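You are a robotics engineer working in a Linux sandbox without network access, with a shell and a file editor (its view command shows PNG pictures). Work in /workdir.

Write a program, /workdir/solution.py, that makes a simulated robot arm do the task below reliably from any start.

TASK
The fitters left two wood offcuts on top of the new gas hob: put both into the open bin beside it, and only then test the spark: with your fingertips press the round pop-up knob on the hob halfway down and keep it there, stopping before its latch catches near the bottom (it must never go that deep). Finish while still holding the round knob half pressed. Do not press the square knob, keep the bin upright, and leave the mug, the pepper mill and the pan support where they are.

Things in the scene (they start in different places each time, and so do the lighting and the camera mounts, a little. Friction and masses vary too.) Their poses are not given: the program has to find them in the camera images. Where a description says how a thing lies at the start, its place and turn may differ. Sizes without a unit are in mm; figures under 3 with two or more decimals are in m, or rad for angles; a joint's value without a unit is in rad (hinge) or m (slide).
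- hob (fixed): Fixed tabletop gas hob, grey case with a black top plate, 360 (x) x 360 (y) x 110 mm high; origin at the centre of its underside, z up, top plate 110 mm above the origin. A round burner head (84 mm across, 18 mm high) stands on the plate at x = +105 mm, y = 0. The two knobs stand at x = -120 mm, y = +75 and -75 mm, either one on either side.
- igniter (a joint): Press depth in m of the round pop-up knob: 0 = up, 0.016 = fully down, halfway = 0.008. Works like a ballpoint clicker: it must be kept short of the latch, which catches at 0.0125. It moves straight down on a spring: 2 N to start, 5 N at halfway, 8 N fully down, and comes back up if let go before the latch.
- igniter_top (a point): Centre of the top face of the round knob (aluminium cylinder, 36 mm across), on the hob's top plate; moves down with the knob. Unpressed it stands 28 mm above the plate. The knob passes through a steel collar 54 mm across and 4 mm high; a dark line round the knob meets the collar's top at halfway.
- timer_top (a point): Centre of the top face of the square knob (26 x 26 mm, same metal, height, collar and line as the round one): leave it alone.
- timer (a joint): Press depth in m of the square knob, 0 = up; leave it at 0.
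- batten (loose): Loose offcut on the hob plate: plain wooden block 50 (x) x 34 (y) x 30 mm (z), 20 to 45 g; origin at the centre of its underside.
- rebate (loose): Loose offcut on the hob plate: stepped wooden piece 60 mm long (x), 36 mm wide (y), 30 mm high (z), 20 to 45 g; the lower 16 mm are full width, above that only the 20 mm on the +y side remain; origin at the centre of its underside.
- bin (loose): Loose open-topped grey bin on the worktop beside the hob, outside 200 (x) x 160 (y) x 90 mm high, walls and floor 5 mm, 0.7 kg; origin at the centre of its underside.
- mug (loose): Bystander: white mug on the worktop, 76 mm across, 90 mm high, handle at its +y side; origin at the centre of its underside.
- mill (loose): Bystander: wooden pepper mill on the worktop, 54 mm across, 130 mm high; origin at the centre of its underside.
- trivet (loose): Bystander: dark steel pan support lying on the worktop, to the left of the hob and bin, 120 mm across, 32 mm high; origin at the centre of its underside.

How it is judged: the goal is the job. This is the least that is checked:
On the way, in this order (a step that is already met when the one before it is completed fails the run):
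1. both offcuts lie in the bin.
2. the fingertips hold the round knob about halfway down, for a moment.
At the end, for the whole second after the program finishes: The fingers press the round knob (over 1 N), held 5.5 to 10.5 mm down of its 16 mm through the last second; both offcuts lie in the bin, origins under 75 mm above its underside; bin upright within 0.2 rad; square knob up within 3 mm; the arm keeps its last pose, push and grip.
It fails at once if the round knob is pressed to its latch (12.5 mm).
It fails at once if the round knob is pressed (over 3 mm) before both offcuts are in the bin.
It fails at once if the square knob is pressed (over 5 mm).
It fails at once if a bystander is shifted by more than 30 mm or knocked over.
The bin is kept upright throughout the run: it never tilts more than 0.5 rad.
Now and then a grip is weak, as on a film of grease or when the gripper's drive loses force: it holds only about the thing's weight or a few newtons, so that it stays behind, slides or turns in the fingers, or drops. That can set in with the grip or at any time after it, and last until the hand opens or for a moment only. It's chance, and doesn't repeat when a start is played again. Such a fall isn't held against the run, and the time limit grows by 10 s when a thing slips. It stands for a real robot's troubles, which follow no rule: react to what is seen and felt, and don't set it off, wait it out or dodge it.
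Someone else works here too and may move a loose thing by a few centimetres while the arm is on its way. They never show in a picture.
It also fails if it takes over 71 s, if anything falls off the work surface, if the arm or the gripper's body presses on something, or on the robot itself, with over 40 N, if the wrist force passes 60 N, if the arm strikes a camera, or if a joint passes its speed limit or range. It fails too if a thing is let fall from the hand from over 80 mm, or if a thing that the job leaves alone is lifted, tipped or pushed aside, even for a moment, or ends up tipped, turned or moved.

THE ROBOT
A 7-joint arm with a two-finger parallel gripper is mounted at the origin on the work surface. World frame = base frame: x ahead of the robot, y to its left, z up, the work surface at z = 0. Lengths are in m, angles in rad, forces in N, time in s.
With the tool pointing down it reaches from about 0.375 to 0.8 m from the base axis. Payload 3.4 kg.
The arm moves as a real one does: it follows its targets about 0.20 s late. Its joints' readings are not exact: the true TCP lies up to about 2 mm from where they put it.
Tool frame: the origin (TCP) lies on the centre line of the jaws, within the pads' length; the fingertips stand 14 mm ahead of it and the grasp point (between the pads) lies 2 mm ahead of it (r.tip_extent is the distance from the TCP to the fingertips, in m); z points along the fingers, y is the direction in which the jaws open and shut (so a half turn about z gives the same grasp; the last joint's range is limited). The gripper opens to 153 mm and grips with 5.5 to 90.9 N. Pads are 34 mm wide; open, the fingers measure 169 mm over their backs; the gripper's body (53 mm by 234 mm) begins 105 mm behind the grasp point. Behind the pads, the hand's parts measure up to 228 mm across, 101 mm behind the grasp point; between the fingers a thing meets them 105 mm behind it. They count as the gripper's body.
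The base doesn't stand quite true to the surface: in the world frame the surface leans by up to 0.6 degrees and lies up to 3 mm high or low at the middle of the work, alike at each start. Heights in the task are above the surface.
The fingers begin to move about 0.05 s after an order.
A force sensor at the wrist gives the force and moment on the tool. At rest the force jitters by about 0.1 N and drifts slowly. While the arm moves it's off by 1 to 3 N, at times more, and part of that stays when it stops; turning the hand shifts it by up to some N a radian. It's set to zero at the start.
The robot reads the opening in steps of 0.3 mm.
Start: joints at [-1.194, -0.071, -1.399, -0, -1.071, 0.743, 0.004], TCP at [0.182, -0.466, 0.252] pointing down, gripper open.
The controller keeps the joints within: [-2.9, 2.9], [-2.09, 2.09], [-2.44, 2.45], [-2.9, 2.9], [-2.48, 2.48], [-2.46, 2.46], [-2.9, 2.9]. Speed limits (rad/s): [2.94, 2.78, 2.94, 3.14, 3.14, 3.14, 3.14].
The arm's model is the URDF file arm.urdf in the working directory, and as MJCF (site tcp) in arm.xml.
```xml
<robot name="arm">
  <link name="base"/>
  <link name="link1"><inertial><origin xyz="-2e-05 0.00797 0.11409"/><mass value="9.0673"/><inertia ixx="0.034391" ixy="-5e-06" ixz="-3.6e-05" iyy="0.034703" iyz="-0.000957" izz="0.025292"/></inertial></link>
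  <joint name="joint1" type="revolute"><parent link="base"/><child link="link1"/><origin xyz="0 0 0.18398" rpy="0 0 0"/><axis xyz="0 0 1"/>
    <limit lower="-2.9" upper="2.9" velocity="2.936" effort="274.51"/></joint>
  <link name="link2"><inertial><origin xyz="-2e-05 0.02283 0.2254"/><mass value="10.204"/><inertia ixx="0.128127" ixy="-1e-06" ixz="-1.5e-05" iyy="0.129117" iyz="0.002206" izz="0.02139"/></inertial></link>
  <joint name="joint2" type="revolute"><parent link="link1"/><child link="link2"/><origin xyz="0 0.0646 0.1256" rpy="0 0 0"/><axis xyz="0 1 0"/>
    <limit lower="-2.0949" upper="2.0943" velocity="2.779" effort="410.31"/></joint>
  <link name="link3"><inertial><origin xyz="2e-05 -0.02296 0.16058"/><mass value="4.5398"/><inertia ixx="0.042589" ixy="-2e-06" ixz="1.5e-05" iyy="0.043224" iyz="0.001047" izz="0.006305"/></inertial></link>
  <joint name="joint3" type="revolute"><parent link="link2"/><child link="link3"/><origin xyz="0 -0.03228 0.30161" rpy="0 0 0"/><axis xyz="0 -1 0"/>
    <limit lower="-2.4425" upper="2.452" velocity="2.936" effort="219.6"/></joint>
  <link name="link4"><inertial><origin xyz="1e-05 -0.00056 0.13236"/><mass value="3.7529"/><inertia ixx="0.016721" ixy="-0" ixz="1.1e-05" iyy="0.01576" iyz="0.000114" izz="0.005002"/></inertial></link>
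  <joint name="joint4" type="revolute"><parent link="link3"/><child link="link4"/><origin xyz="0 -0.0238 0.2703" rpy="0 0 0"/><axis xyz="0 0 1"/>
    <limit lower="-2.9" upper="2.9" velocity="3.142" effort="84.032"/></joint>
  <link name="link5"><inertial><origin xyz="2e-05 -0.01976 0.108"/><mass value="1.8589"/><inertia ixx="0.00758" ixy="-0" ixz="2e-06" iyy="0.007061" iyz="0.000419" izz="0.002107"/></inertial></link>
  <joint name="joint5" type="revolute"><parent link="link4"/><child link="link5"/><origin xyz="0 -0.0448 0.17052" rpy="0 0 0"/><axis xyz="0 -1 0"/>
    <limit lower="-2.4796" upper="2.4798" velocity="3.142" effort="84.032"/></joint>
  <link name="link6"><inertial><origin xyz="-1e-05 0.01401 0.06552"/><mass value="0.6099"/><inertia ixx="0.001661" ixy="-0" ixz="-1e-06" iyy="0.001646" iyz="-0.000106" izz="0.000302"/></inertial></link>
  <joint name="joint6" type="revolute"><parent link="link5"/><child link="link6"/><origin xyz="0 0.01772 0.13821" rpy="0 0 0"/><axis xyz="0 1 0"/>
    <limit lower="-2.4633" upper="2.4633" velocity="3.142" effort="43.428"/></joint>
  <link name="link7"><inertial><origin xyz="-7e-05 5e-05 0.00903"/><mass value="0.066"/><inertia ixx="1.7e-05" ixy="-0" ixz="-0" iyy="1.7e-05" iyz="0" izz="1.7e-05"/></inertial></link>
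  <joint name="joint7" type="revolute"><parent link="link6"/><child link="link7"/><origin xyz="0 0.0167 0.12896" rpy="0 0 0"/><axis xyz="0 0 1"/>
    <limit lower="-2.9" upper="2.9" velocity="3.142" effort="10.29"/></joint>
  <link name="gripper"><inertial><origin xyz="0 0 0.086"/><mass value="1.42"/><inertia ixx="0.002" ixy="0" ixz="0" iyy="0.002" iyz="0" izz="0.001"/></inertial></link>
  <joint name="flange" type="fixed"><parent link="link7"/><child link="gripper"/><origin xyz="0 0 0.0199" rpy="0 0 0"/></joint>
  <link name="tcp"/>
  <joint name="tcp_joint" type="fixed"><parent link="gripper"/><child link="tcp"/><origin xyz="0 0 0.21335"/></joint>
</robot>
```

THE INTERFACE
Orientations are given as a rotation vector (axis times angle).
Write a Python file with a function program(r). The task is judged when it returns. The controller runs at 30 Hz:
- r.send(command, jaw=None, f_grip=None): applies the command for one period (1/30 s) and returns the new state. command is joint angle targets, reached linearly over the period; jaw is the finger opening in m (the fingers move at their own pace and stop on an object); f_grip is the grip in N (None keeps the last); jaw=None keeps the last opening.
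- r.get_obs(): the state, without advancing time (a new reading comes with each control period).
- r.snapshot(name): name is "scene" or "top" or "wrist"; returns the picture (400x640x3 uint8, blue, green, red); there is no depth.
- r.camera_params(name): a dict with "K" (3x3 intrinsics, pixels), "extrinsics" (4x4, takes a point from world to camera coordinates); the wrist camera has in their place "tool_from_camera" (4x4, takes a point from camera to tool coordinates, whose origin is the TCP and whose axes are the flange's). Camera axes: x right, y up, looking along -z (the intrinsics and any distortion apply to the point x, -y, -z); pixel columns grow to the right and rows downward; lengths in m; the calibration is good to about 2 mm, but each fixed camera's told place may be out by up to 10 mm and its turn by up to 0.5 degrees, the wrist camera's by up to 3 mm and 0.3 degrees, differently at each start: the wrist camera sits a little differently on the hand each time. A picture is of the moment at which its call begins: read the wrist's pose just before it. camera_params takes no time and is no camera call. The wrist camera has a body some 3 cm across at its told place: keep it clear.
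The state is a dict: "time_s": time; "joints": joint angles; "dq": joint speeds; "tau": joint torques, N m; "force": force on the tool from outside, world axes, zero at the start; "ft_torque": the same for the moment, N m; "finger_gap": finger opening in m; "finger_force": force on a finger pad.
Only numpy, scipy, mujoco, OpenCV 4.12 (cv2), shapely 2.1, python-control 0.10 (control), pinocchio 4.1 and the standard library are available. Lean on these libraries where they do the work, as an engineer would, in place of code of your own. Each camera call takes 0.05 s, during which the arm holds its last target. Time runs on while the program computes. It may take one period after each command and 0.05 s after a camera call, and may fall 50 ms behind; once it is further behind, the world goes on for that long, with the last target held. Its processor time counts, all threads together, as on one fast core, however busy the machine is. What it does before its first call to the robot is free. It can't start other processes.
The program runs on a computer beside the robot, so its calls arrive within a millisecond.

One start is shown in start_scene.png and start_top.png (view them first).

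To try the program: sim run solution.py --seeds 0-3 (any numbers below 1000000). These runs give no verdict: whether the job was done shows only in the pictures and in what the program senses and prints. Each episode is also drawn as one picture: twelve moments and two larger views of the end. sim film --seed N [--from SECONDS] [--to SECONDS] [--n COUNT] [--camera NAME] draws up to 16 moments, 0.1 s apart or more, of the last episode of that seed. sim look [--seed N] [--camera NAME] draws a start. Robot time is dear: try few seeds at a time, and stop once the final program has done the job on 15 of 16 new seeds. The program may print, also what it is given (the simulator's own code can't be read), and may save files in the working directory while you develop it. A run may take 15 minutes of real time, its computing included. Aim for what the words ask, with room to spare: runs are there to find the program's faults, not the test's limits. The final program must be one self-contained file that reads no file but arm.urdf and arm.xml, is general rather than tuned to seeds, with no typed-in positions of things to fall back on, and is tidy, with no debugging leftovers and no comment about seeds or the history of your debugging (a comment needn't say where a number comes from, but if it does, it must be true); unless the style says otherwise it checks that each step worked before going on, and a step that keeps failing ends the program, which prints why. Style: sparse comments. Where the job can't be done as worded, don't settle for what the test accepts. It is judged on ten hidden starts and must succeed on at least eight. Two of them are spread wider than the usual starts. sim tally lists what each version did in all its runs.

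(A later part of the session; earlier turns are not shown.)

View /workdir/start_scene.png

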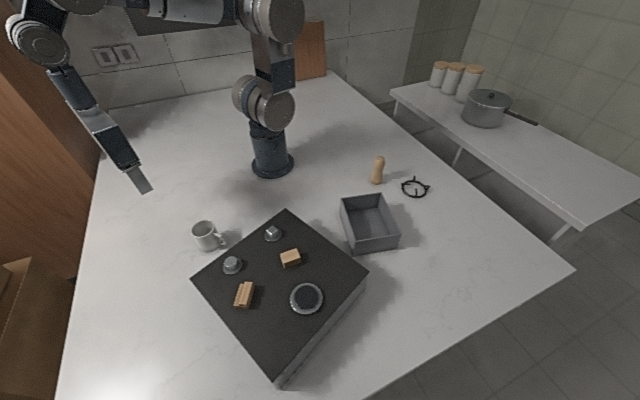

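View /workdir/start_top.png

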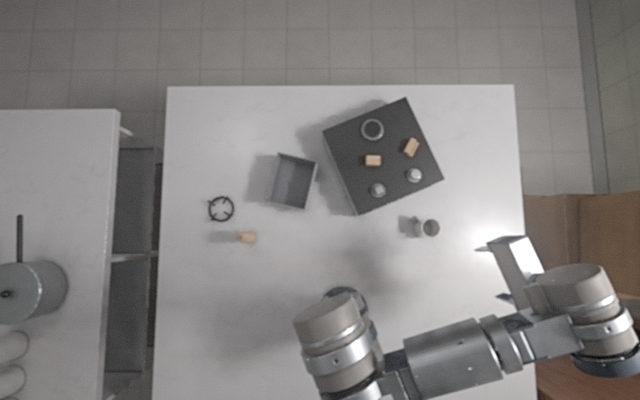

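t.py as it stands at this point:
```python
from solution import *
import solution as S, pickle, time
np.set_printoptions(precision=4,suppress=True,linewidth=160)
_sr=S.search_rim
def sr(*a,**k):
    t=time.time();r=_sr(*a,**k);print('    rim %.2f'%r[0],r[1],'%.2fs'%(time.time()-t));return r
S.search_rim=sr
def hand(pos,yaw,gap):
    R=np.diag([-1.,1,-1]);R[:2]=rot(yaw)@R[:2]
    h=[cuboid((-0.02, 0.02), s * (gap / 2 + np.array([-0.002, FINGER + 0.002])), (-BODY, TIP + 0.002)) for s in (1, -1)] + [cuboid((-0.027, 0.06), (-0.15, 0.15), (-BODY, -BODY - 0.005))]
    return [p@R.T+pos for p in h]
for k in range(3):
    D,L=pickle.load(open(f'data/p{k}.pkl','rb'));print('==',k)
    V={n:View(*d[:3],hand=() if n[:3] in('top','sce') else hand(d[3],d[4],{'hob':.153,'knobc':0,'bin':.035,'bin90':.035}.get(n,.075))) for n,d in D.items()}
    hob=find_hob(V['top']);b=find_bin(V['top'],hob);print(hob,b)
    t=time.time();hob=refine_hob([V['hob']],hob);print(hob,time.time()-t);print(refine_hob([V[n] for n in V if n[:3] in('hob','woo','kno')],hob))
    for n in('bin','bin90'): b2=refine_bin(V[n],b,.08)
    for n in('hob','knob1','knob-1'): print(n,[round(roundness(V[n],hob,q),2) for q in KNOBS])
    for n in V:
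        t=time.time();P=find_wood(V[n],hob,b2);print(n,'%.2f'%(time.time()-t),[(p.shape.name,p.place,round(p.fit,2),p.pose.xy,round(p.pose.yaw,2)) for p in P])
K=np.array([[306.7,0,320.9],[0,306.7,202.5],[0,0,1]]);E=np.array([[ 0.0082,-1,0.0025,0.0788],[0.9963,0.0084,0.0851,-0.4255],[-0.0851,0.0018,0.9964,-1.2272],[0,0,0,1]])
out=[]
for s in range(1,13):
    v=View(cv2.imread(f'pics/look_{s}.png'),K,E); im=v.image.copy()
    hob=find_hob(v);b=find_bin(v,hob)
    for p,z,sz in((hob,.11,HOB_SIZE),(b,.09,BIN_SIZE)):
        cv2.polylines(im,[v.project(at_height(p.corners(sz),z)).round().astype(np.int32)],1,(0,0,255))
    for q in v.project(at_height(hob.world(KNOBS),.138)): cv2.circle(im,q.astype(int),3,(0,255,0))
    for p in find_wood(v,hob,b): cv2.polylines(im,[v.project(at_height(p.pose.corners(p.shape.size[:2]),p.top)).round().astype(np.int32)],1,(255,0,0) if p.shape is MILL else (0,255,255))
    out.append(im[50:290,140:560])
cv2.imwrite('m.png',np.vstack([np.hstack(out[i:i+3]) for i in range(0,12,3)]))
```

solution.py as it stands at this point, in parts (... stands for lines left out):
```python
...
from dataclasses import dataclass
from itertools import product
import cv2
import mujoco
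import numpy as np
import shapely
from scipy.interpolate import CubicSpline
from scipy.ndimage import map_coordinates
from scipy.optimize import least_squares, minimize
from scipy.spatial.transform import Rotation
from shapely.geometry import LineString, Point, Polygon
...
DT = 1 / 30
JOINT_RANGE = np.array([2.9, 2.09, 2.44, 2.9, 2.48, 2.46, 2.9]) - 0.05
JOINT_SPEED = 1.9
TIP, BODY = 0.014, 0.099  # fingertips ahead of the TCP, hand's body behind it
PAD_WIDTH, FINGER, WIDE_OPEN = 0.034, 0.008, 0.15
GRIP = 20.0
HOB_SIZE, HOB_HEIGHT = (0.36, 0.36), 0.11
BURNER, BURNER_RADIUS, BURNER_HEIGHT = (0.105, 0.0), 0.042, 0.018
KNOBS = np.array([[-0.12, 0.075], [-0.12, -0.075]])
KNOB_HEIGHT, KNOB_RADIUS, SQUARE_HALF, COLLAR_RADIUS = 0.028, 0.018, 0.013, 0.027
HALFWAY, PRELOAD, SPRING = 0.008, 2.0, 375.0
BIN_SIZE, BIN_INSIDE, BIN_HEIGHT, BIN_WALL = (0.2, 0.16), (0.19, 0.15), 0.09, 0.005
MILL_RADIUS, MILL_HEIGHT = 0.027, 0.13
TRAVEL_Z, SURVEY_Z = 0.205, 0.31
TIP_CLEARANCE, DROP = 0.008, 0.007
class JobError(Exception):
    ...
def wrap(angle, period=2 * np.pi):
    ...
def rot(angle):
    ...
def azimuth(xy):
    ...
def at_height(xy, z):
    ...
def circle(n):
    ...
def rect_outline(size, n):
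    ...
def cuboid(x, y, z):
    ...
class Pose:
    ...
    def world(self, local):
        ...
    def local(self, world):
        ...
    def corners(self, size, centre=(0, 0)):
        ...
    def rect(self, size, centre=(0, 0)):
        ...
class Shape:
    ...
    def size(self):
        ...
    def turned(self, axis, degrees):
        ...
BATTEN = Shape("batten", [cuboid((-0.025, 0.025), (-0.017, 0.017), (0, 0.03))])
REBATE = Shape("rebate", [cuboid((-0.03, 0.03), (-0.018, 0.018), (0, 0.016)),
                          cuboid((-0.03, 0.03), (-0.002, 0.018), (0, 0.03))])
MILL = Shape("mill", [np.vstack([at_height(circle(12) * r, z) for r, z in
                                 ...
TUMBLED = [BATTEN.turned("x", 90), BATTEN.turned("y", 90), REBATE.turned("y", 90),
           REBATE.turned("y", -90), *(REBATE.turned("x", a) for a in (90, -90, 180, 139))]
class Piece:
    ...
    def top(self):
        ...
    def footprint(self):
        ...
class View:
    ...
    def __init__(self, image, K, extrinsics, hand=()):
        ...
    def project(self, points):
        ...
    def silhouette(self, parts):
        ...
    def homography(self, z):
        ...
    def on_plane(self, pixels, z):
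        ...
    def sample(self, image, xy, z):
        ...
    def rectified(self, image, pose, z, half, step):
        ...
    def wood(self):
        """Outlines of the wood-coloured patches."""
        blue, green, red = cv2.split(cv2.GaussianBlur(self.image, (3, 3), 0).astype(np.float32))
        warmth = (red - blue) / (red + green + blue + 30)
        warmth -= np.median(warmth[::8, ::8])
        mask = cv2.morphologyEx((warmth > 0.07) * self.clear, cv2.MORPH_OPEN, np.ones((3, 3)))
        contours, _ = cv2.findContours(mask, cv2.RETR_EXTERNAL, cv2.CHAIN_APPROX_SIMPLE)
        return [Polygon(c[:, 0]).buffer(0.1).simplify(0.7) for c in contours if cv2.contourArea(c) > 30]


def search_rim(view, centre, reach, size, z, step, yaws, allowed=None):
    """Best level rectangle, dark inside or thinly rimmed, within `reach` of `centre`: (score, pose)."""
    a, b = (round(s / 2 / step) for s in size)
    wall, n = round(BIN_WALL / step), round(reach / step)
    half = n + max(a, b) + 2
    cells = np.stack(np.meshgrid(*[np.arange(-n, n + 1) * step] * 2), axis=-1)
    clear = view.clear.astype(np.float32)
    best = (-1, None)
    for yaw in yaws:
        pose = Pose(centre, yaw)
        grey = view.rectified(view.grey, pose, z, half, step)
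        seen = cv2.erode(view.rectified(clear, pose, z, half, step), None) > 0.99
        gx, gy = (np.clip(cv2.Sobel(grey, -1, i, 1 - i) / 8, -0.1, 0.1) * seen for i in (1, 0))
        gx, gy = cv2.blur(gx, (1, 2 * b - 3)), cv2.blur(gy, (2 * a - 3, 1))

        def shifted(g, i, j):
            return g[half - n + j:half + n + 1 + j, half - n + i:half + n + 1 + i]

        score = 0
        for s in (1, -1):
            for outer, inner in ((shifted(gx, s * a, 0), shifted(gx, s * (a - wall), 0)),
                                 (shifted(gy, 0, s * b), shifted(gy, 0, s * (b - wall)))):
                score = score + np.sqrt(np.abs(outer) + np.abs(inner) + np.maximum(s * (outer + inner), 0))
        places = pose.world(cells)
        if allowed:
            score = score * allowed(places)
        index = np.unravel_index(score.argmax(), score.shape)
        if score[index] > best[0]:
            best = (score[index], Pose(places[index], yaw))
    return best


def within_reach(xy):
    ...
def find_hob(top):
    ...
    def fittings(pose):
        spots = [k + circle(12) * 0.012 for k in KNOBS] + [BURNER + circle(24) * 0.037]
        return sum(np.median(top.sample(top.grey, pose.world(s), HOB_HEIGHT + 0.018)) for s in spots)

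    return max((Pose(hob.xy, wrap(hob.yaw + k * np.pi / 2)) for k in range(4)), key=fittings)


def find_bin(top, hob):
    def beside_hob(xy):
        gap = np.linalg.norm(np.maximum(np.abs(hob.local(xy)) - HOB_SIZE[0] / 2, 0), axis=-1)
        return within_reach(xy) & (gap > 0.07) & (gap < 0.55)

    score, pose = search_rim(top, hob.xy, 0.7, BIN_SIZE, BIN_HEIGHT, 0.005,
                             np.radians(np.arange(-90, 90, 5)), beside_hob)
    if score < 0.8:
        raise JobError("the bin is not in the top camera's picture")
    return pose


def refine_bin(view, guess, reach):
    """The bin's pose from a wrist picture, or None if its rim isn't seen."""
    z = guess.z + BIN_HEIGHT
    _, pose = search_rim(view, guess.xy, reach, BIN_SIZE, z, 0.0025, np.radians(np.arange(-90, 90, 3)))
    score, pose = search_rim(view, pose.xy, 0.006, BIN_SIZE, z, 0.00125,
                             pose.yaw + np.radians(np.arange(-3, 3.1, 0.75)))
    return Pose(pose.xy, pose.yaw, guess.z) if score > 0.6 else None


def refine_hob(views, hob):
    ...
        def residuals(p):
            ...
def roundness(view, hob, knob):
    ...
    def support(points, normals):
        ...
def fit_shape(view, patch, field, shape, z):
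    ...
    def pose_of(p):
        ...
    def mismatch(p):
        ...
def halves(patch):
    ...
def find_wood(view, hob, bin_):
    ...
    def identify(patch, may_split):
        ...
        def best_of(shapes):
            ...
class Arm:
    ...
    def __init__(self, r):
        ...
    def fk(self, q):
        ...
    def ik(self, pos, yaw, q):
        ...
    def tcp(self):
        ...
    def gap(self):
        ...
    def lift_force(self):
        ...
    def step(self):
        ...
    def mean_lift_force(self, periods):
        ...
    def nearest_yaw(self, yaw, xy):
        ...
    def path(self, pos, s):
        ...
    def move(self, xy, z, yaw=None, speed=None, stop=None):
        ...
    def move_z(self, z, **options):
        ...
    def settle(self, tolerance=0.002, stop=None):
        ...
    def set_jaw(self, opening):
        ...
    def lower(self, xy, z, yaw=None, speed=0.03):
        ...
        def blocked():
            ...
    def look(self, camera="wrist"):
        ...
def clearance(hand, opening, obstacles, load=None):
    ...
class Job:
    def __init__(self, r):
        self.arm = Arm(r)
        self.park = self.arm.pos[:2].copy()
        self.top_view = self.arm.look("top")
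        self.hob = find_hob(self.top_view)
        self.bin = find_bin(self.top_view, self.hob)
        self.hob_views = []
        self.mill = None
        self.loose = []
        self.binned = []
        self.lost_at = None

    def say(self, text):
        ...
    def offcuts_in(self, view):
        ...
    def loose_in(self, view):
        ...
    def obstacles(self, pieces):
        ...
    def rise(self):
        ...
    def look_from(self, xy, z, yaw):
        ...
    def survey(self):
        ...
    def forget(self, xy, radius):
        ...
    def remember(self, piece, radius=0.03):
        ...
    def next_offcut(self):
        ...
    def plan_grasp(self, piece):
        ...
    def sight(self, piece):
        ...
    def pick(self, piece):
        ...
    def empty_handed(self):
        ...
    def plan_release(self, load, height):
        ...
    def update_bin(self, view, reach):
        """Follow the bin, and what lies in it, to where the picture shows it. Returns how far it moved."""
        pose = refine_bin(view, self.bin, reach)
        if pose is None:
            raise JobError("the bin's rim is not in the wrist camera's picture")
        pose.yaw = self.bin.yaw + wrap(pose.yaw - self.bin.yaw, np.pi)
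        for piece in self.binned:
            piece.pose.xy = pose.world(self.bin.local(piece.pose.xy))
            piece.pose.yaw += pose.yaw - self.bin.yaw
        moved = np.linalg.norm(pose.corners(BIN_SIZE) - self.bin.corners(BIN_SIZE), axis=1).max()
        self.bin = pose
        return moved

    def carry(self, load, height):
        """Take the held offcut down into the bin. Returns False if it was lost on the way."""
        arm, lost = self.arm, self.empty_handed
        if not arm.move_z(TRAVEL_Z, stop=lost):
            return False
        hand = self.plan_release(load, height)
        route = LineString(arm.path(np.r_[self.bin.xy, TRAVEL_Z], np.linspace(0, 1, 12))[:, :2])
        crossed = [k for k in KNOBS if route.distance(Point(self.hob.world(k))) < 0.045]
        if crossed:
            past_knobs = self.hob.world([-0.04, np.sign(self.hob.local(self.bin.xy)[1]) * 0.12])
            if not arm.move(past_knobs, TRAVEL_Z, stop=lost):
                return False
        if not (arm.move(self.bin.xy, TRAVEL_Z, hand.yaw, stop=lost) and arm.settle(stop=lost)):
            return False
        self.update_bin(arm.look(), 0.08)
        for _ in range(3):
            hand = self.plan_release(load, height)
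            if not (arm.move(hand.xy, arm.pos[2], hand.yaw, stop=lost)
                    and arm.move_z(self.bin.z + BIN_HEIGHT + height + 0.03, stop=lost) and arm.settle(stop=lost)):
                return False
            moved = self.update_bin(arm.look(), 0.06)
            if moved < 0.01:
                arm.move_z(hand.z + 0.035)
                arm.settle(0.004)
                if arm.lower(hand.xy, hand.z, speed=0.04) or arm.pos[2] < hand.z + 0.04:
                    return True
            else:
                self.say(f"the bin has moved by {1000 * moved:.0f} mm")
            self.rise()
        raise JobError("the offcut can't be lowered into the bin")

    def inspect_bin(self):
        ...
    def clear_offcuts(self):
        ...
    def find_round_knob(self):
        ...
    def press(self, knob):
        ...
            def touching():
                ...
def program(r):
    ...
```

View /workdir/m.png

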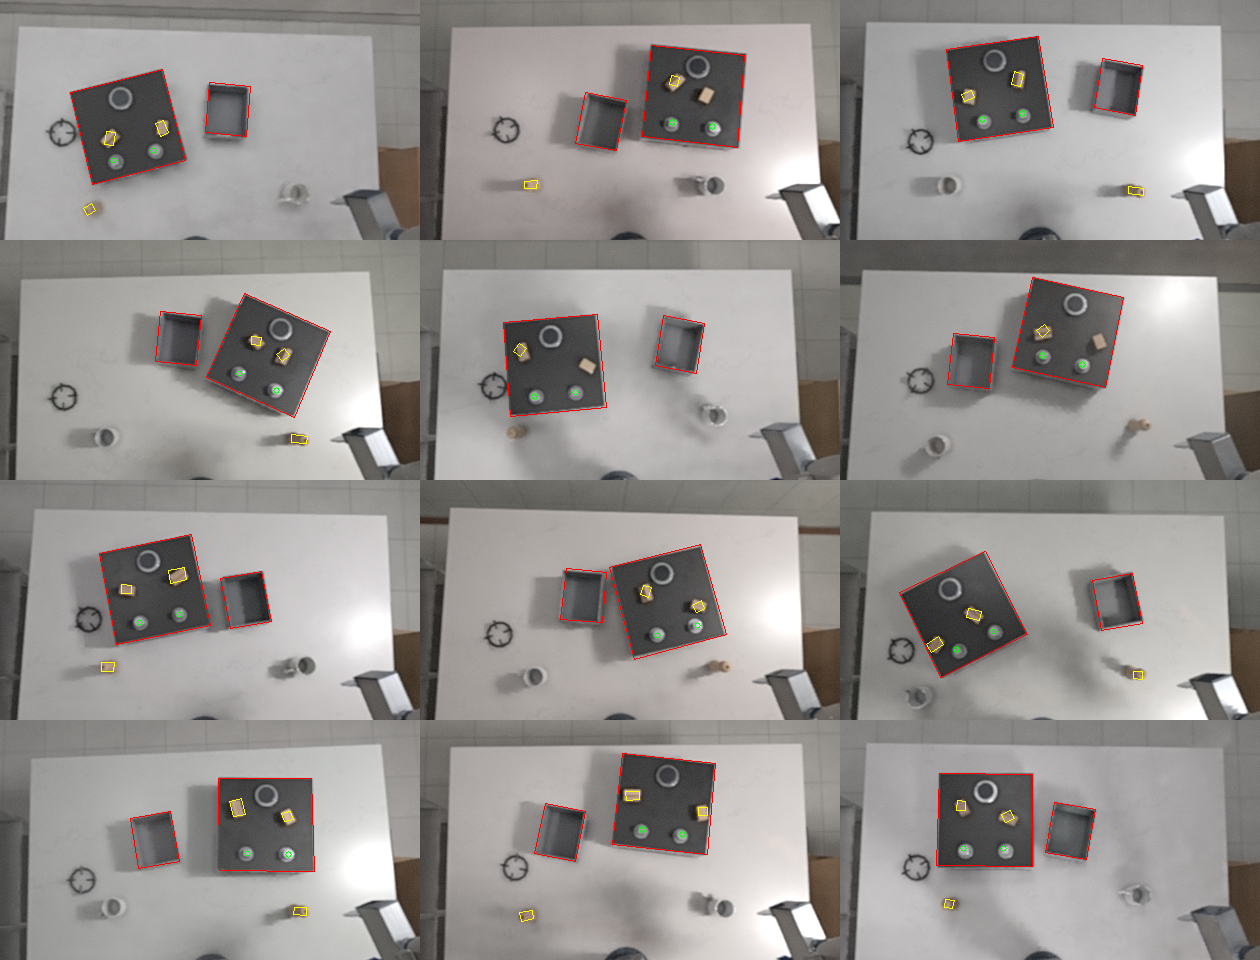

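```bash
cd /workdir; python3 - <<'E'
s=open('solution.py').read()
s=s.replace('''        warmth = (red - blue) / (red + green + blue + 30)
        warmth -= np.median(warmth[::8, ::8])
        mask = cv2.morphologyEx((warmth > 0.07) * self.clear, cv2.MORPH_OPEN, np.ones((3, 3)))
''','''        level = red + green + blue + 30
        warmth = (red - blue) / level
        warmth -= np.median(warmth[::8, ::8])
        beyond_blur = warmth * level > 0.45 * cv2.dilate(warmth * level, np.ones((5, 5)))
        mask = cv2.morphologyEx(((warmth > 0.06) & beyond_blur) * self.clear, cv2.MORPH_CLOSE, np.ones((3, 3)))
        mask = cv2.morphologyEx(mask, cv2.MORPH_OPEN, np.ones((3, 3)))
''')
open('solution.py','w').write(s)
E
cat > t2.py <<'E'
exec(open('t.py').read().split('for k in range(3)')[0])
S.search_rim=_sr
o=[]
for k in range(3):
    D,L=pickle.load(open(f'data/p{k}.pkl','rb'));print('==',k)
    V={n:View(*d[:3],hand=() if n[:3] in('top','sce') else hand(d[3],d[4],{'hob':.153,'knobc':0,'bin':.035,'bin90':.035}.get(n,.075))) for n,d in D.items()}
    hob=find_hob(V['top']);b=find_bin(V['top'],hob);hob=refine_hob([V['hob']],hob)
    for n in ('top','scene','bin','bin90'):
      g=V[n].grey.copy()
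      for sg in (0,1.5,3):
        V[n].grey=g-(cv2.GaussianBlur(g,(0,0),sg) if sg else 0)
        print(n,sg,[round(search_rim(V[n],b.xy,.06,BIN_SIZE,.09,.0025 if n[0]=='b' else .005,b.yaw+d+np.radians(np.arange(-21,22,1.5)))[0],2) for d in(0,np.pi/2)])
    for n in V:
        if n[:3] in('top','hob','woo','sce'):
            P=find_wood(V[n],hob,b);print(n,[(p.shape.name,p.shape in TUMBLED,p.place,round(p.fit,2),p.pose.xy,round(p.pose.yaw,2)) for p in P])
        if n[:3] in('woo',) or (n=='bin90'):
            im=V[n].image.copy()
            for p in V[n].wood(): cv2.polylines(im,[shapely.get_coordinates(p).round().astype(np.int32)],1,(0,255,0))
            if n=='bin90':im=np.clip(im*1.5,0,255).astype(np.uint8)
            o.append(im)
cv2.imwrite('m.png',np.vstack([np.hstack(o[i:i+3]) for i in range(0,9,3)]))
E
python3 t2.py | sed 's/np.float..//g;s/array//g'
```

View /workdir/m.png

```text
== 0
top 0 [(2.23), (1.58)]
top 1.5 [(1.62), (1.26)]
top 3 [(1.83), (1.5)]
scene 0 [(1.96), (1.69)]
scene 1.5 [(1.64), (1.33)]
scene 3 [(1.82), (1.52)]
bin 0 [(1.44), (1.47)]
bin 1.5 [(0.74), (0.72)]
bin 3 [(1.04), (1.01)]
bin90 0 [(2.05), (1.34)]
bin90 1.5 [(1.0), (0.58)]
bin90 3 [(1.39), (0.83)]
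top [('rebate', False, 'worktop', (0.86), ([ 0.2478, -0.3562]), (1.57)), ('batten', False, 'hob', (0.85), ([ 0.5877, -0.0541]), (2.37)), ('rebate', True, 'hob', (0.84), ([ 0.6421, -0.2553]), (4.55))]
scene [('batten', True, 'hob', (0.87), ([ 0.6472, -0.2653]), (1.41)), ('batten', True, 'hob', (0.85), ([ 0.5752, -0.0555]), (2.38)), ('mill', False, 'worktop', (0.75), ([ 0.2328, -0.3444]), (0.93))]
hob [('batten', False, 'hob', (0.93), ([ 0.5779, -0.054 ]), (2.36)), ('rebate', False, 'hob', (0.95), ([ 0.6428, -0.2619]), (3.03))]
wood1 [('rebate', False, 'hob', (0.93), ([ 0.6424, -0.2611]), (3.05))]
wood4 [('batten', False, 'hob', (0.95), ([ 0.5771, -0.056 ]), (2.34)), ('rebate', False, 'hob', (0.99), ([ 0.6431, -0.2629]), (3.04))]
top2 [('rebate', False, 'worktop', (0.86), ([ 0.2468, -0.3564]), (4.72)), ('batten', False, 'hob', (0.88), ([ 0.5864, -0.055 ]), (2.29)), ('batten', False, 'hob', (0.88), ([ 0.646 , -0.2608]), (3.1))]
scene2 [('batten', False, 'hob', (0.87), ([ 0.6406, -0.2666]), (3.04)), ('batten', True, 'hob', (0.85), ([ 0.575 , -0.0555]), (2.38)), ('mill', False, 'worktop', (0.75), ([ 0.233 , -0.3443]), (0.93))]
== 1
top 0 [(2.02), (1.98)]
top 1.5 [(1.6), (1.34)]
top 3 [(1.75), (1.63)]
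scene 0 [(2.07), (1.78)]
scene 1.5 [(1.81), (1.32)]
scene 3 [(1.97), (1.47)]
bin 0 [(1.92), (1.41)]
bin 1.5 [(0.68), (0.49)]
bin 3 [(1.0), (0.71)]
bin90 0 [(1.48), (1.66)]
bin90 1.5 [(0.61), (0.52)]
bin90 3 [(1.06), (0.89)]
top [('rebate', True, 'worktop', (0.82), ([ 0.286 , -0.3582]), (4.63)), ('batten', False, 'hob', (0.83), ([0.3851, 0.4119]), (2.46)), ('rebate', True, 'hob', (0.83), ([0.498 , 0.2755]), (4.25))]
scene [('mill', False, 'worktop', (0.76), ([ 0.2692, -0.3464]), (1.02)), ('rebate', False, 'hob', (0.87), ([0.4811, 0.2778]), (7.02)), ('batten', False, 'hob', (0.87), ([0.3687, 0.4086]), (2.68))]
hob [('batten', False, 'hob', (0.93), ([0.3758, 0.4031]), (2.58)), ('rebate', False, 'hob', (0.88), ([0.4893, 0.2664]), (0.97))]
wood1 [('rebate', False, 'hob', (0.98), ([0.371 , 0.4063]), (2.6)), ('rebate', False, 'hob', (0.89), ([0.4898, 0.2671]), (0.95))]
wood4 [('batten', False, 'hob', (0.94), ([0.3747, 0.4017]), (2.62)), ('rebate', False, 'hob', (0.92), ([0.4904, 0.2648]), (0.91))]
top2 [('rebate', True, 'hob', (0.85), ([0.3861, 0.4118]), (2.65)), ('rebate', False, 'hob', (0.82), ([0.4989, 0.2775]), (4.3))]
scene2 [('rebate', False, 'hob', (0.89), ([0.4798, 0.279 ]), (7.25)), ('batten', False, 'hob', (0.89), ([0.3678, 0.409 ]), (2.73))]
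== 2
top 0 [(2.16), (1.64)]
top 1.5 [(1.51), (1.15)]
top 3 [(1.69), (1.39)]
scene 0 [(2.24), (1.67)]
scene 1.5 [(1.9), (1.27)]
scene 3 [(2.11), (1.35)]
bin 0 [(1.85), (1.31)]
bin 1.5 [(0.88), (0.62)]
bin 3 [(1.25), (0.88)]
bin90 0 [(1.94), (1.31)]
bin90 1.5 [(0.89), (0.62)]
bin90 3 [(1.32), (0.81)]
top [('rebate', True, 'worktop', (0.85), ([ 0.2354, -0.3858]), (4.66)), ('rebate', True, 'hob', (0.86), ([ 0.5484, -0.3011]), (4.13)), ('batten', True, 'hob', (0.84), ([ 0.6094, -0.2108]), (1.24))]
scene [('batten', False, 'hob', (0.89), ([ 0.6012, -0.2167]), (0.78)), ('rebate', False, 'hob', (0.89), ([ 0.5444, -0.3172]), (2.72))]
hob [('batten', False, 'hob', (0.94), ([ 0.615 , -0.2142]), (0.71)), ('rebate', False, 'hob', (0.88), ([ 0.5583, -0.3156]), (2.59))]
wood1 [('batten', False, 'hob', (0.96), ([ 0.6151, -0.2143]), (0.72)), ('rebate', False, 'hob', (0.9), ([ 0.5582, -0.3153]), (2.6))]
wood2 [('batten', False, 'hob', (0.9), ([ 0.6145, -0.2148]), (0.73)), ('rebate', False, 'hob', (0.93), ([ 0.5572, -0.3164]), (2.62))]
top2 [('rebate', True, 'worktop', (0.85), ([ 0.236, -0.387]), (4.64)), ('rebate', True, 'hob', (0.85), ([ 0.5479, -0.3008]), (4.12)), ('rebate', True, 'hob', (0.84), ([ 0.6027, -0.2057]), (4.78))]
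scene2 [('batten', False, 'hob', (0.88), ([ 0.6004, -0.2175]), (0.77)), ('rebate', False, 'hob', (0.88), ([ 0.5432, -0.3175]), (2.74))]
```

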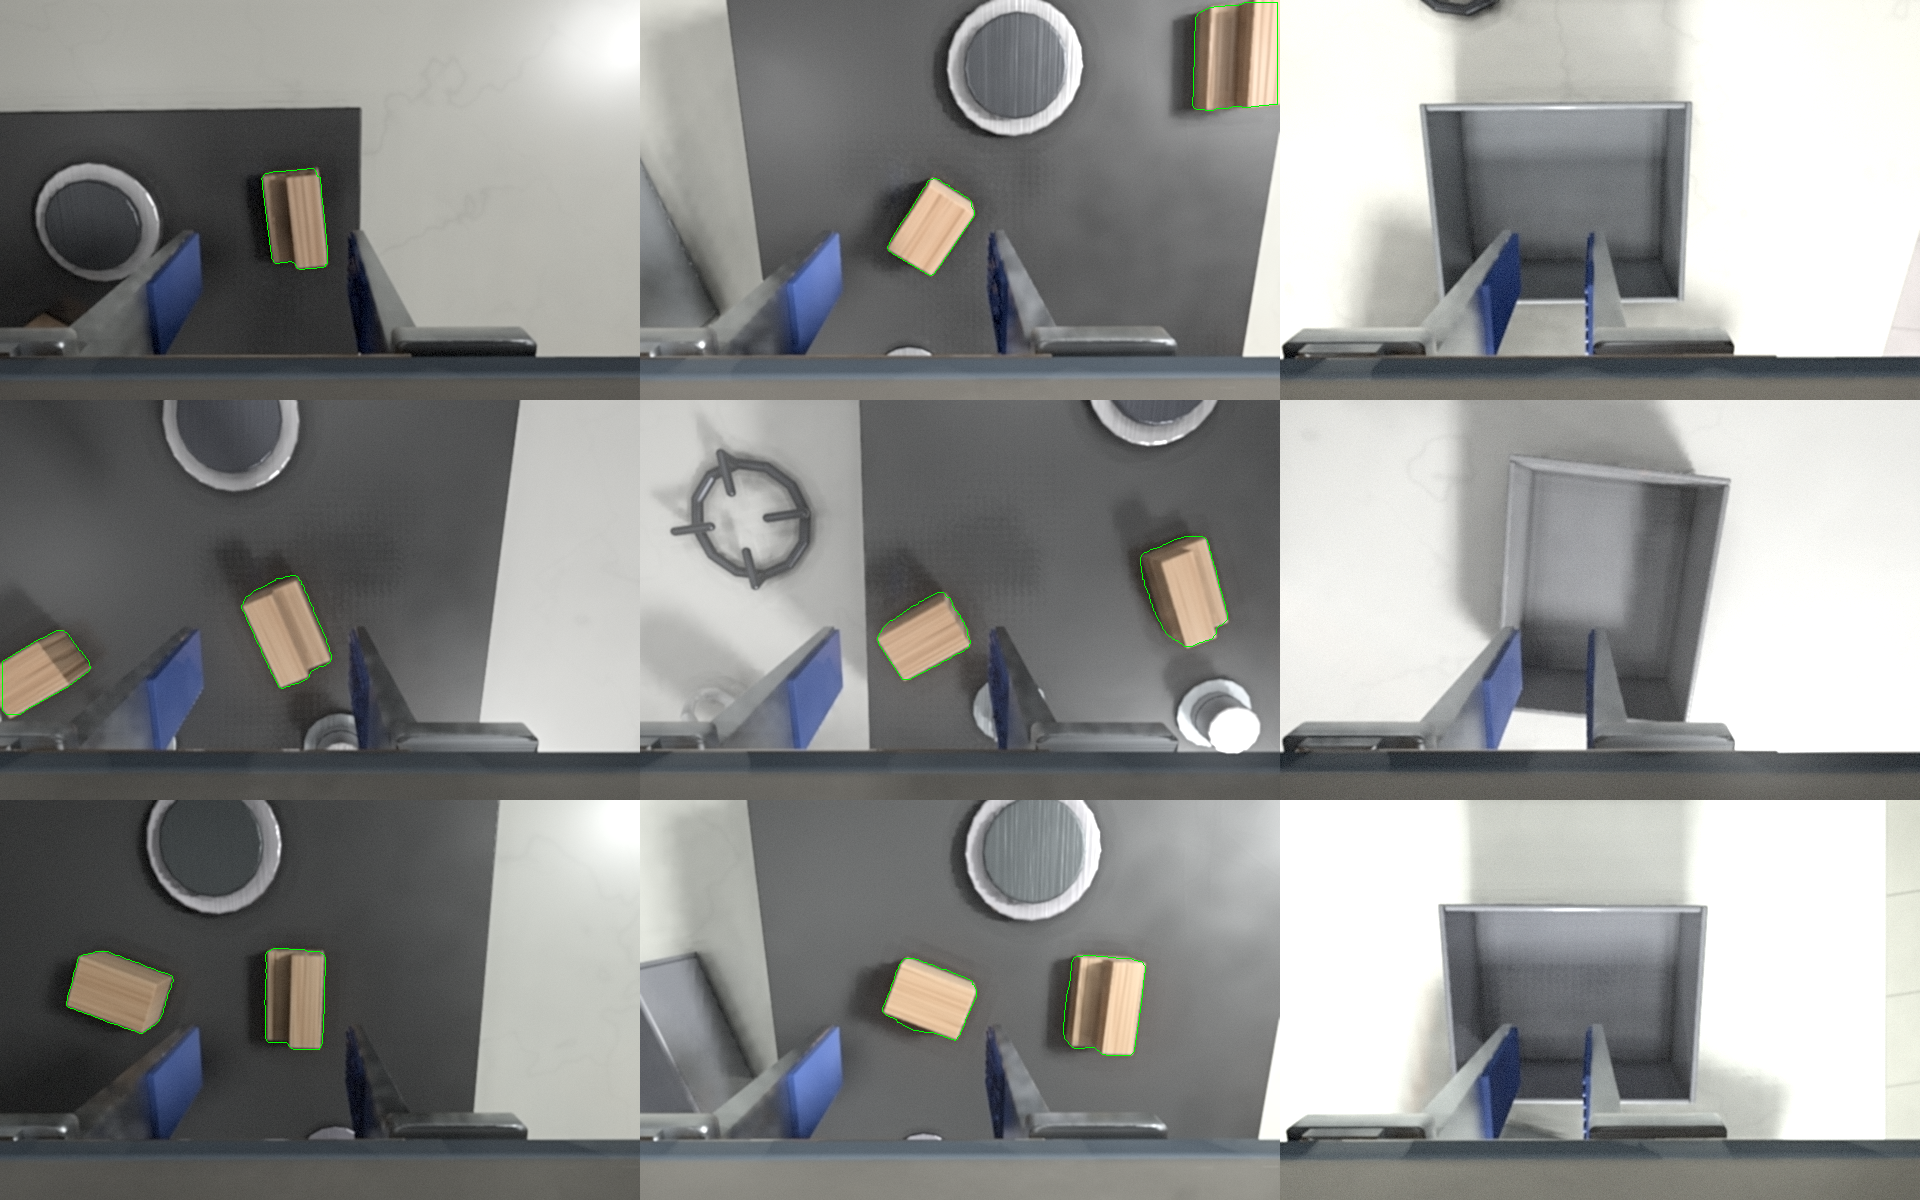

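```bash
cd /workdir; python3 - <<'E'
s=open('solution.py').read()
def rep(a,b):
    global s
    assert s.count(a)==1,a
    s=s.replace(a,b)
rep("warmth > 0.06","warmth > 0.072")
rep('''def search_rim(view, centre, reach, size, z, step, yaws, allowed=None):
    """Best level rectangle, dark inside or thinly rimmed, within `reach` of `centre`: (score, pose)."""
''','''def search_rim(view, centre, reach, size, z, step, yaws, allowed=None):
    """Best level rectangle, dark inside or thinly rimmed, within `reach` of `centre`: (score, pose)."""
    without_shadows = view.grey - cv2.GaussianBlur(view.grey, (0, 0), 3)
''')
rep("grey = view.rectified(view.grey, pose","grey = view.rectified(without_shadows, pose")
rep("def find_bin(top, hob):","def find_bin(top, scene, hob):")
rep('''picture")
    return pose
''','''picture")
    fits = [[search_rim(view, pose.xy, 0.05, BIN_SIZE, BIN_HEIGHT, 0.005,
                        pose.yaw + turn + np.radians(np.arange(-16, 17, 2))) for view in (top, scene)]
            for turn in (0, np.pi / 2)]
    return max(fits, key=lambda pair: pair[0][0] + pair[1][0])[0][1]
''')
rep("z, 0.0025, np.radians(np.arange(-90, 90, 3)))","z, 0.0025, guess.yaw + np.radians(np.arange(-30, 31, 2)))")
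rep("if score > 0.6 else","if score > 0.5 else")
rep("find_bin(self.top_view, self.hob)",'find_bin(self.top_view, self.arm.look("scene"), self.hob)')
rep("0.06, )","0.06)")
rep("        pose.yaw = self.bin.yaw + wrap(pose.yaw - self.bin.yaw, np.pi)\n","")
rep('''        if not (arm.move(self.bin.xy, TRAVEL_Z, hand.yaw, stop=lost) and arm.settle(stop=lost)):
''','''        viewpoint = Pose(self.bin.xy, hand.yaw).world([-0.03, 0])
        if not (arm.move(viewpoint, TRAVEL_Z, hand.yaw, stop=lost) and arm.settle(stop=lost)):
''')
open('solution.py','w').write(s)
t=open('t.py').read().replace("find_bin(V['top'],hob)","find_bin(V['top'],V['scene'],hob)").replace("find_bin(v,hob)","find_bin(v,v,hob)")
open('t.py','w').write(t)
E
python3 t.py | sed 's/np.float..//g;s/array//g' | grep rim | cut -c1-75
cat > rec.py <<'E'

import pickle, os
REC = dict(views=[], log=[])
_look, _step, _prog = Arm.look, Arm.step, program
def look(self, camera="wrist"):
    v = _look(self, camera); REC['views'].append((self.obs['time_s'], camera, dict(v.__dict__))); return v
def step(self):
    _step(self); o = self.obs; REC['arm'] = self
    REC['log'].append(np.r_[o['time_s'], self.pos, self.tcp, o['force'], o['finger_gap'], o['finger_force']])
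Arm.look, Arm.step = look, step
def program(r):
    try: _prog(r)
    finally:
        a = REC.pop('arm'); a.look(); a.look('scene')
        name = f"data/r{int(REC['views'][0][2]['image'].sum()) % 100000}_{len(os.listdir('data'))}.pkl"; print(name)
        for t, c, d in REC['views']: d.pop('grey')
        pickle.dump(REC, open(name, 'wb'))
E
cat solution.py rec.py > dev.py; sim run dev.py --seeds 0-1
```

```text
    rim 2.45 Pose(xy=([ 0.5692, -0.1078]), yaw=(-0.20943951023931956), z=0.
    rim 1.83 Pose(xy=([0.595 , 0.2859]), yaw=(0.08726646259971647), z=0.0) 
    rim 1.83 Pose(xy=([0.595 , 0.2859]), yaw=(0.08726646259971647), z=0.0) 
    rim 1.81 Pose(xy=([0.5795, 0.2891]), yaw=(0.12217304763960307), z=0.0) 
    rim 1.50 Pose(xy=([0.5727, 0.3034]), yaw=(1.6929693744344996), z=0.0) 0
    rim 1.52 Pose(xy=([0.5621, 0.3071]), yaw=(1.6929693744344996), z=0.0) 0
    rim 0.94 Pose(xy=([0.5853, 0.2822]), yaw=(0.12217304763960307), z=0.0) 
    rim 1.15 Pose(xy=([0.5856, 0.2798]), yaw=(0.1090830782496456), z=0.0) 0
    rim 1.38 Pose(xy=([0.5909, 0.2779]), yaw=(0.12217304763960307), z=0.0) 
    rim 1.70 Pose(xy=([0.5908, 0.2791]), yaw=(0.1090830782496456), z=0.0) 0
    rim 2.28 Pose(xy=([0.5025, 0.3197]), yaw=(0.5235987755982988), z=0.0) 0
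    rim 1.70 Pose(xy=([ 0.5704, -0.2674]), yaw=(0.17453292519943295), z=0.0
    rim 1.75 Pose(xy=([ 0.5704, -0.2674]), yaw=(0.20943951023931953), z=0.0
    rim 1.97 Pose(xy=([ 0.5558, -0.2705]), yaw=(0.20943951023931953), z=0.0
    rim 1.63 Pose(xy=([ 0.5498, -0.2667]), yaw=(1.7802358370342162), z=0.0)
    rim 1.46 Pose(xy=([ 0.5802, -0.2444]), yaw=(1.8151424220741028), z=0.0)
    rim 1.04 Pose(xy=([ 0.5538, -0.2735]), yaw=(0.20943951023931953), z=0.0
    rim 1.36 Pose(xy=([ 0.556 , -0.2717]), yaw=(0.20943951023931953), z=0.0
    rim 1.05 Pose(xy=([ 0.5568, -0.2754]), yaw=(0.20943951023931953), z=0.0
    rim 1.10 Pose(xy=([ 0.5575, -0.2791]), yaw=(0.19634954084936207), z=0.0
    rim 2.37 Pose(xy=([ 0.5665, -0.2638]), yaw=(-0.47123889803846897), z=0.
    rim 1.68 Pose(xy=([0.6403, 0.0684]), yaw=(-0.17453292519943295), z=0.0)
    rim 1.69 Pose(xy=([0.6403, 0.0684]), yaw=(-0.13962634015954636), z=0.0)
    rim 2.11 Pose(xy=([0.6372, 0.0791]), yaw=(-0.17453292519943295), z=0.0)
    rim 1.39 Pose(xy=([0.6308, 0.1005]), yaw=(1.3962634015954636), z=0.0) 0
    rim 1.33 Pose(xy=([0.6163, 0.0768]), yaw=(1.4311699866353502), z=0.0) 0
    rim 1.25 Pose(xy=([0.6461, 0.0724]), yaw=(-0.17453292519943295), z=0.0)
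    rim 1.66 Pose(xy=([0.6474, 0.0722]), yaw=(-0.16144295580947549), z=0.0)
    rim 1.30 Pose(xy=([0.6486, 0.072 ]), yaw=(-0.17453292519943295), z=0.0)
    rim 1.89 Pose(xy=([0.6488, 0.0732]), yaw=(-0.16144295580947549), z=0.0)
    rim 2.13 Pose(xy=([0.5176, 0.2864]), yaw=(0.2617993877991494), z=0.0) 0
    rim 2.13 Pose(xy=([ 0.585 , -0.0909]), yaw=(-0.08726646259971647), z=0.
    rim 2.15 Pose(xy=([ 0.585 , -0.0909]), yaw=(-0.05235987755982988), z=0.
    rim 2.15 Pose(xy=([ 0.585 , -0.0909]), yaw=(-0.05235987755982988), z=0.
    rim 1.44 Pose(xy=([ 0.5711, -0.0702]), yaw=(1.5184364492350668), z=0.0)
    rim 1.44 Pose(xy=([ 0.5711, -0.0702]), yaw=(1.5184364492350668), z=0.0)
    rim 2.00 Pose(xy=([ 0.6361, -0.2629]), yaw=(-0.10471975511965978), z=0.
    rim 2.08 Pose(xy=([0.5399, 0.0841]), yaw=(-0.17453292519943295), z=0.0)
    rim 2.14 Pose(xy=([0.5399, 0.0841]), yaw=(-0.20943951023931953), z=0.0)
    rim 2.14 Pose(xy=([0.5399, 0.0841]), yaw=(-0.20943951023931953), z=0.0)
    rim 1.34 Pose(xy=([0.513, 0.054]), yaw=(1.361356816555577), z=0.0) 0.01
    rim 1.34 Pose(xy=([0.513, 0.054]), yaw=(1.361356816555577), z=0.0) 0.01
    rim 2.41 Pose(xy=([0.6663, 0.1695]), yaw=(0.15707963267948966), z=0.0) 
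    rim 2.10 Pose(xy=([ 0.6808, -0.2951]), yaw=(-0.17453292519943295), z=0.
    rim 2.10 Pose(xy=([ 0.6808, -0.2951]), yaw=(-0.17453292519943295), z=0.
    rim 2.10 Pose(xy=([ 0.6808, -0.2951]), yaw=(-0.17453292519943295), z=0.
    rim 1.58 Pose(xy=([ 0.6613, -0.2909]), yaw=(1.361356816555577), z=0.0) 
    rim 1.58 Pose(xy=([ 0.6613, -0.2909]), yaw=(1.361356816555577), z=0.0) 
    rim 2.40 Pose(xy=([ 0.5668, -0.2502]), yaw=(-0.4188790204786391), z=0.0
    rim 1.67 Pose(xy=([0.6322, 0.0954]), yaw=(-0.08726646259971647), z=0.0)
    rim 1.70 Pose(xy=([0.6272, 0.096 ]), yaw=(-0.12217304763960307), z=0.0)
    rim 1.70 Pose(xy=([0.6272, 0.096 ]), yaw=(-0.12217304763960307), z=0.0)
    rim 1.37 Pose(xy=([0.6205, 0.1175]), yaw=(1.413716694115407), z=0.0) 0.
    rim 1.37 Pose(xy=([0.6205, 0.1175]), yaw=(1.413716694115407), z=0.0) 0.
    rim 2.25 Pose(xy=([0.523, 0.267]), yaw=(0.10471975511965978), z=0.0) 0.
    rim 1.68 Pose(xy=([ 0.6146, -0.2213]), yaw=(-0.17453292519943295), z=0.
    rim 1.75 Pose(xy=([ 0.6097, -0.2202]), yaw=(-0.20943951023931953), z=0.
    rim 1.75 Pose(xy=([ 0.6097, -0.2202]), yaw=(-0.20943951023931953), z=0.
    rim 1.42 Pose(xy=([ 0.5992, -0.1976]), yaw=(1.361356816555577), z=0.0) 
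    rim 1.42 Pose(xy=([ 0.5992, -0.1976]), yaw=(1.361356816555577), z=0.0) 
    rim 2.09 Pose(xy=([ 0.6537, -0.0953]), yaw=(-0.20943951023931956), z=0.
    rim 1.88 Pose(xy=([0.5406, 0.276 ]), yaw=(-0.08726646259971647), z=0.0)
    rim 1.88 Pose(xy=([0.5406, 0.276 ]), yaw=(-0.08726646259971647), z=0.0)
    rim 1.88 Pose(xy=([0.5406, 0.276 ]), yaw=(-0.08726646259971647), z=0.0)
    rim 1.30 Pose(xy=([0.5623, 0.2942]), yaw=(1.4835298641951802), z=0.0) 0
    rim 1.30 Pose(xy=([0.5623, 0.2942]), yaw=(1.4835298641951802), z=0.0) 0
    rim 2.34 Pose(xy=([0.583 , 0.1908]), yaw=(0.20943951023931956), z=0.0) 
    rim 2.03 Pose(xy=([ 0.5543, -0.1646]), yaw=(0.17453292519943295), z=0.0
    rim 2.08 Pose(xy=([ 0.5543, -0.1646]), yaw=(0.13962634015954636), z=0.0
    rim 2.08 Pose(xy=([ 0.5543, -0.1646]), yaw=(0.13962634015954636), z=0.0
    rim 1.52 Pose(xy=([ 0.5347, -0.1687]), yaw=(1.7802358370342162), z=0.0)
    rim 1.52 Pose(xy=([ 0.5347, -0.1687]), yaw=(1.7802358370342162), z=0.0)
    rim 2.22 Pose(xy=([ 0.541, -0.168]), yaw=(0.2617993877991494), z=0.0) 0
    rim 1.80 Pose(xy=([0.554 , 0.1521]), yaw=(-0.08726646259971647), z=0.0)
    rim 1.80 Pose(xy=([0.554 , 0.1521]), yaw=(-0.08726646259971647), z=0.0)
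    rim 1.80 Pose(xy=([0.554 , 0.1521]), yaw=(-0.08726646259971647), z=0.0)
    rim 1.38 Pose(xy=([0.543 , 0.1326]), yaw=(1.5184364492350668), z=0.0) 0
    rim 1.38 Pose(xy=([0.543 , 0.1326]), yaw=(1.5184364492350668), z=0.0) 0
    rim 2.35 Pose(xy=([0.4896, 0.3033]), yaw=(0.47123889803846897), z=0.0) 
    rim 1.70 Pose(xy=([ 0.5527, -0.2846]), yaw=(0.17453292519943295), z=0.0
    rim 1.76 Pose(xy=([ 0.5527, -0.2846]), yaw=(0.20943951023931953), z=0.0
    rim 1.76 Pose(xy=([ 0.5527, -0.2846]), yaw=(0.20943951023931953), z=0.0
    rim 1.63 Pose(xy=([ 0.5321, -0.2839]), yaw=(1.7802358370342162), z=0.0)
    rim 1.63 Pose(xy=([ 0.5321, -0.2839]), yaw=(1.7802358370342162), z=0.0)
    rim 2.11 Pose(xy=([ 0.6064, -0.239 ]), yaw=(0.0), z=0.0) 0.24s
    rim 1.75 Pose(xy=([0.5465, 0.187 ]), yaw=(0.17453292519943295), z=0.0) 
    rim 1.78 Pose(xy=([0.5465, 0.187 ]), yaw=(0.20943951023931953), z=0.0) 
    rim 1.78 Pose(xy=([0.5465, 0.187 ]), yaw=(0.20943951023931953), z=0.0) 
    rim 1.32 Pose(xy=([0.5277, 0.2035]), yaw=(1.7802358370342162), z=0.0) 0
    rim 1.32 Pose(xy=([0.5277, 0.2035]), yaw=(1.7802358370342162), z=0.0) 0
    rim 2.36 Pose(xy=([ 0.6874, -0.1577]), yaw=(-0.10471975511965978), z=0.
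    rim 2.15 Pose(xy=([0.5752, 0.2429]), yaw=(-0.17453292519943295), z=0.0)
    rim 2.15 Pose(xy=([0.5752, 0.2429]), yaw=(-0.17453292519943295), z=0.0)
    rim 2.15 Pose(xy=([0.5752, 0.2429]), yaw=(-0.17453292519943295), z=0.0)
    rim 1.37 Pose(xy=([0.5631, 0.2648]), yaw=(1.4311699866353502), z=0.0) 0
    rim 1.37 Pose(xy=([0.5631, 0.2648]), yaw=(1.4311699866353502), z=0.0) 0
    rim 2.11 Pose(xy=([0.6214, 0.221 ]), yaw=(0.0), z=0.0) 0.19s
    rim 2.26 Pose(xy=([ 0.5838, -0.1075]), yaw=(-0.17453292519943295), z=0.
    rim 2.30 Pose(xy=([ 0.5838, -0.1075]), yaw=(-0.20943951023931953), z=0.
    rim 2.30 Pose(xy=([ 0.5838, -0.1075]), yaw=(-0.20943951023931953), z=0.
    rim 1.76 Pose(xy=([ 0.5684, -0.0838]), yaw=(1.361356816555577), z=0.0) 
    rim 1.76 Pose(xy=([ 0.5684, -0.0838]), yaw=(1.361356816555577), z=0.0) 
seed 0: ran (16.45 s, 0.7 s of it while the program computed)
  peaks (forces smoothed over 0.04 s; joint_speed as a share of its limit): {'wrist_N': 2.8, 'joint_speed': 0.45}
  printed:
      2.2 s  hob at [ 0.563 -0.107], 2 offcuts on it; bin at [0.595 0.286]
      6.4 s  gripped the batten (hob) over 33.9 mm
     10.2 s  the bin has moved by 14 mm
     12.3 s  the bin has moved by 13 mm
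     14.3 s  the bin has moved by 19 mm
    Stopped: the offcut can't be lowered into the bin
    data/r21000_3.pkl
seed 1: ran (17.09 s, 1.04 s of it while the program computed)
  peaks (forces smoothed over 0.04 s; joint_speed as a share of its limit): {'wrist_N': 2.39, 'joint_speed': 0.6}
  printed:
      2.8 s  hob at [0.515 0.268], 2 offcuts on it; bin at [ 0.583 -0.096]
      7.3 s  gripped the batten (hob) over 34.2 mm
     10.8 s  the bin has moved by 21 mm
     12.9 s  the bin has moved by 17 mm
     15.0 s  the bin has moved by 19 mm
    Stopped: the offcut can't be lowered into the bin
    data/r79906_4.pkl
seed 0 drawn, picture: /workdir/pics/film_6_0.png
seed 1 drawn, picture: /workdir/pics/film_6_1.png
2 run
```

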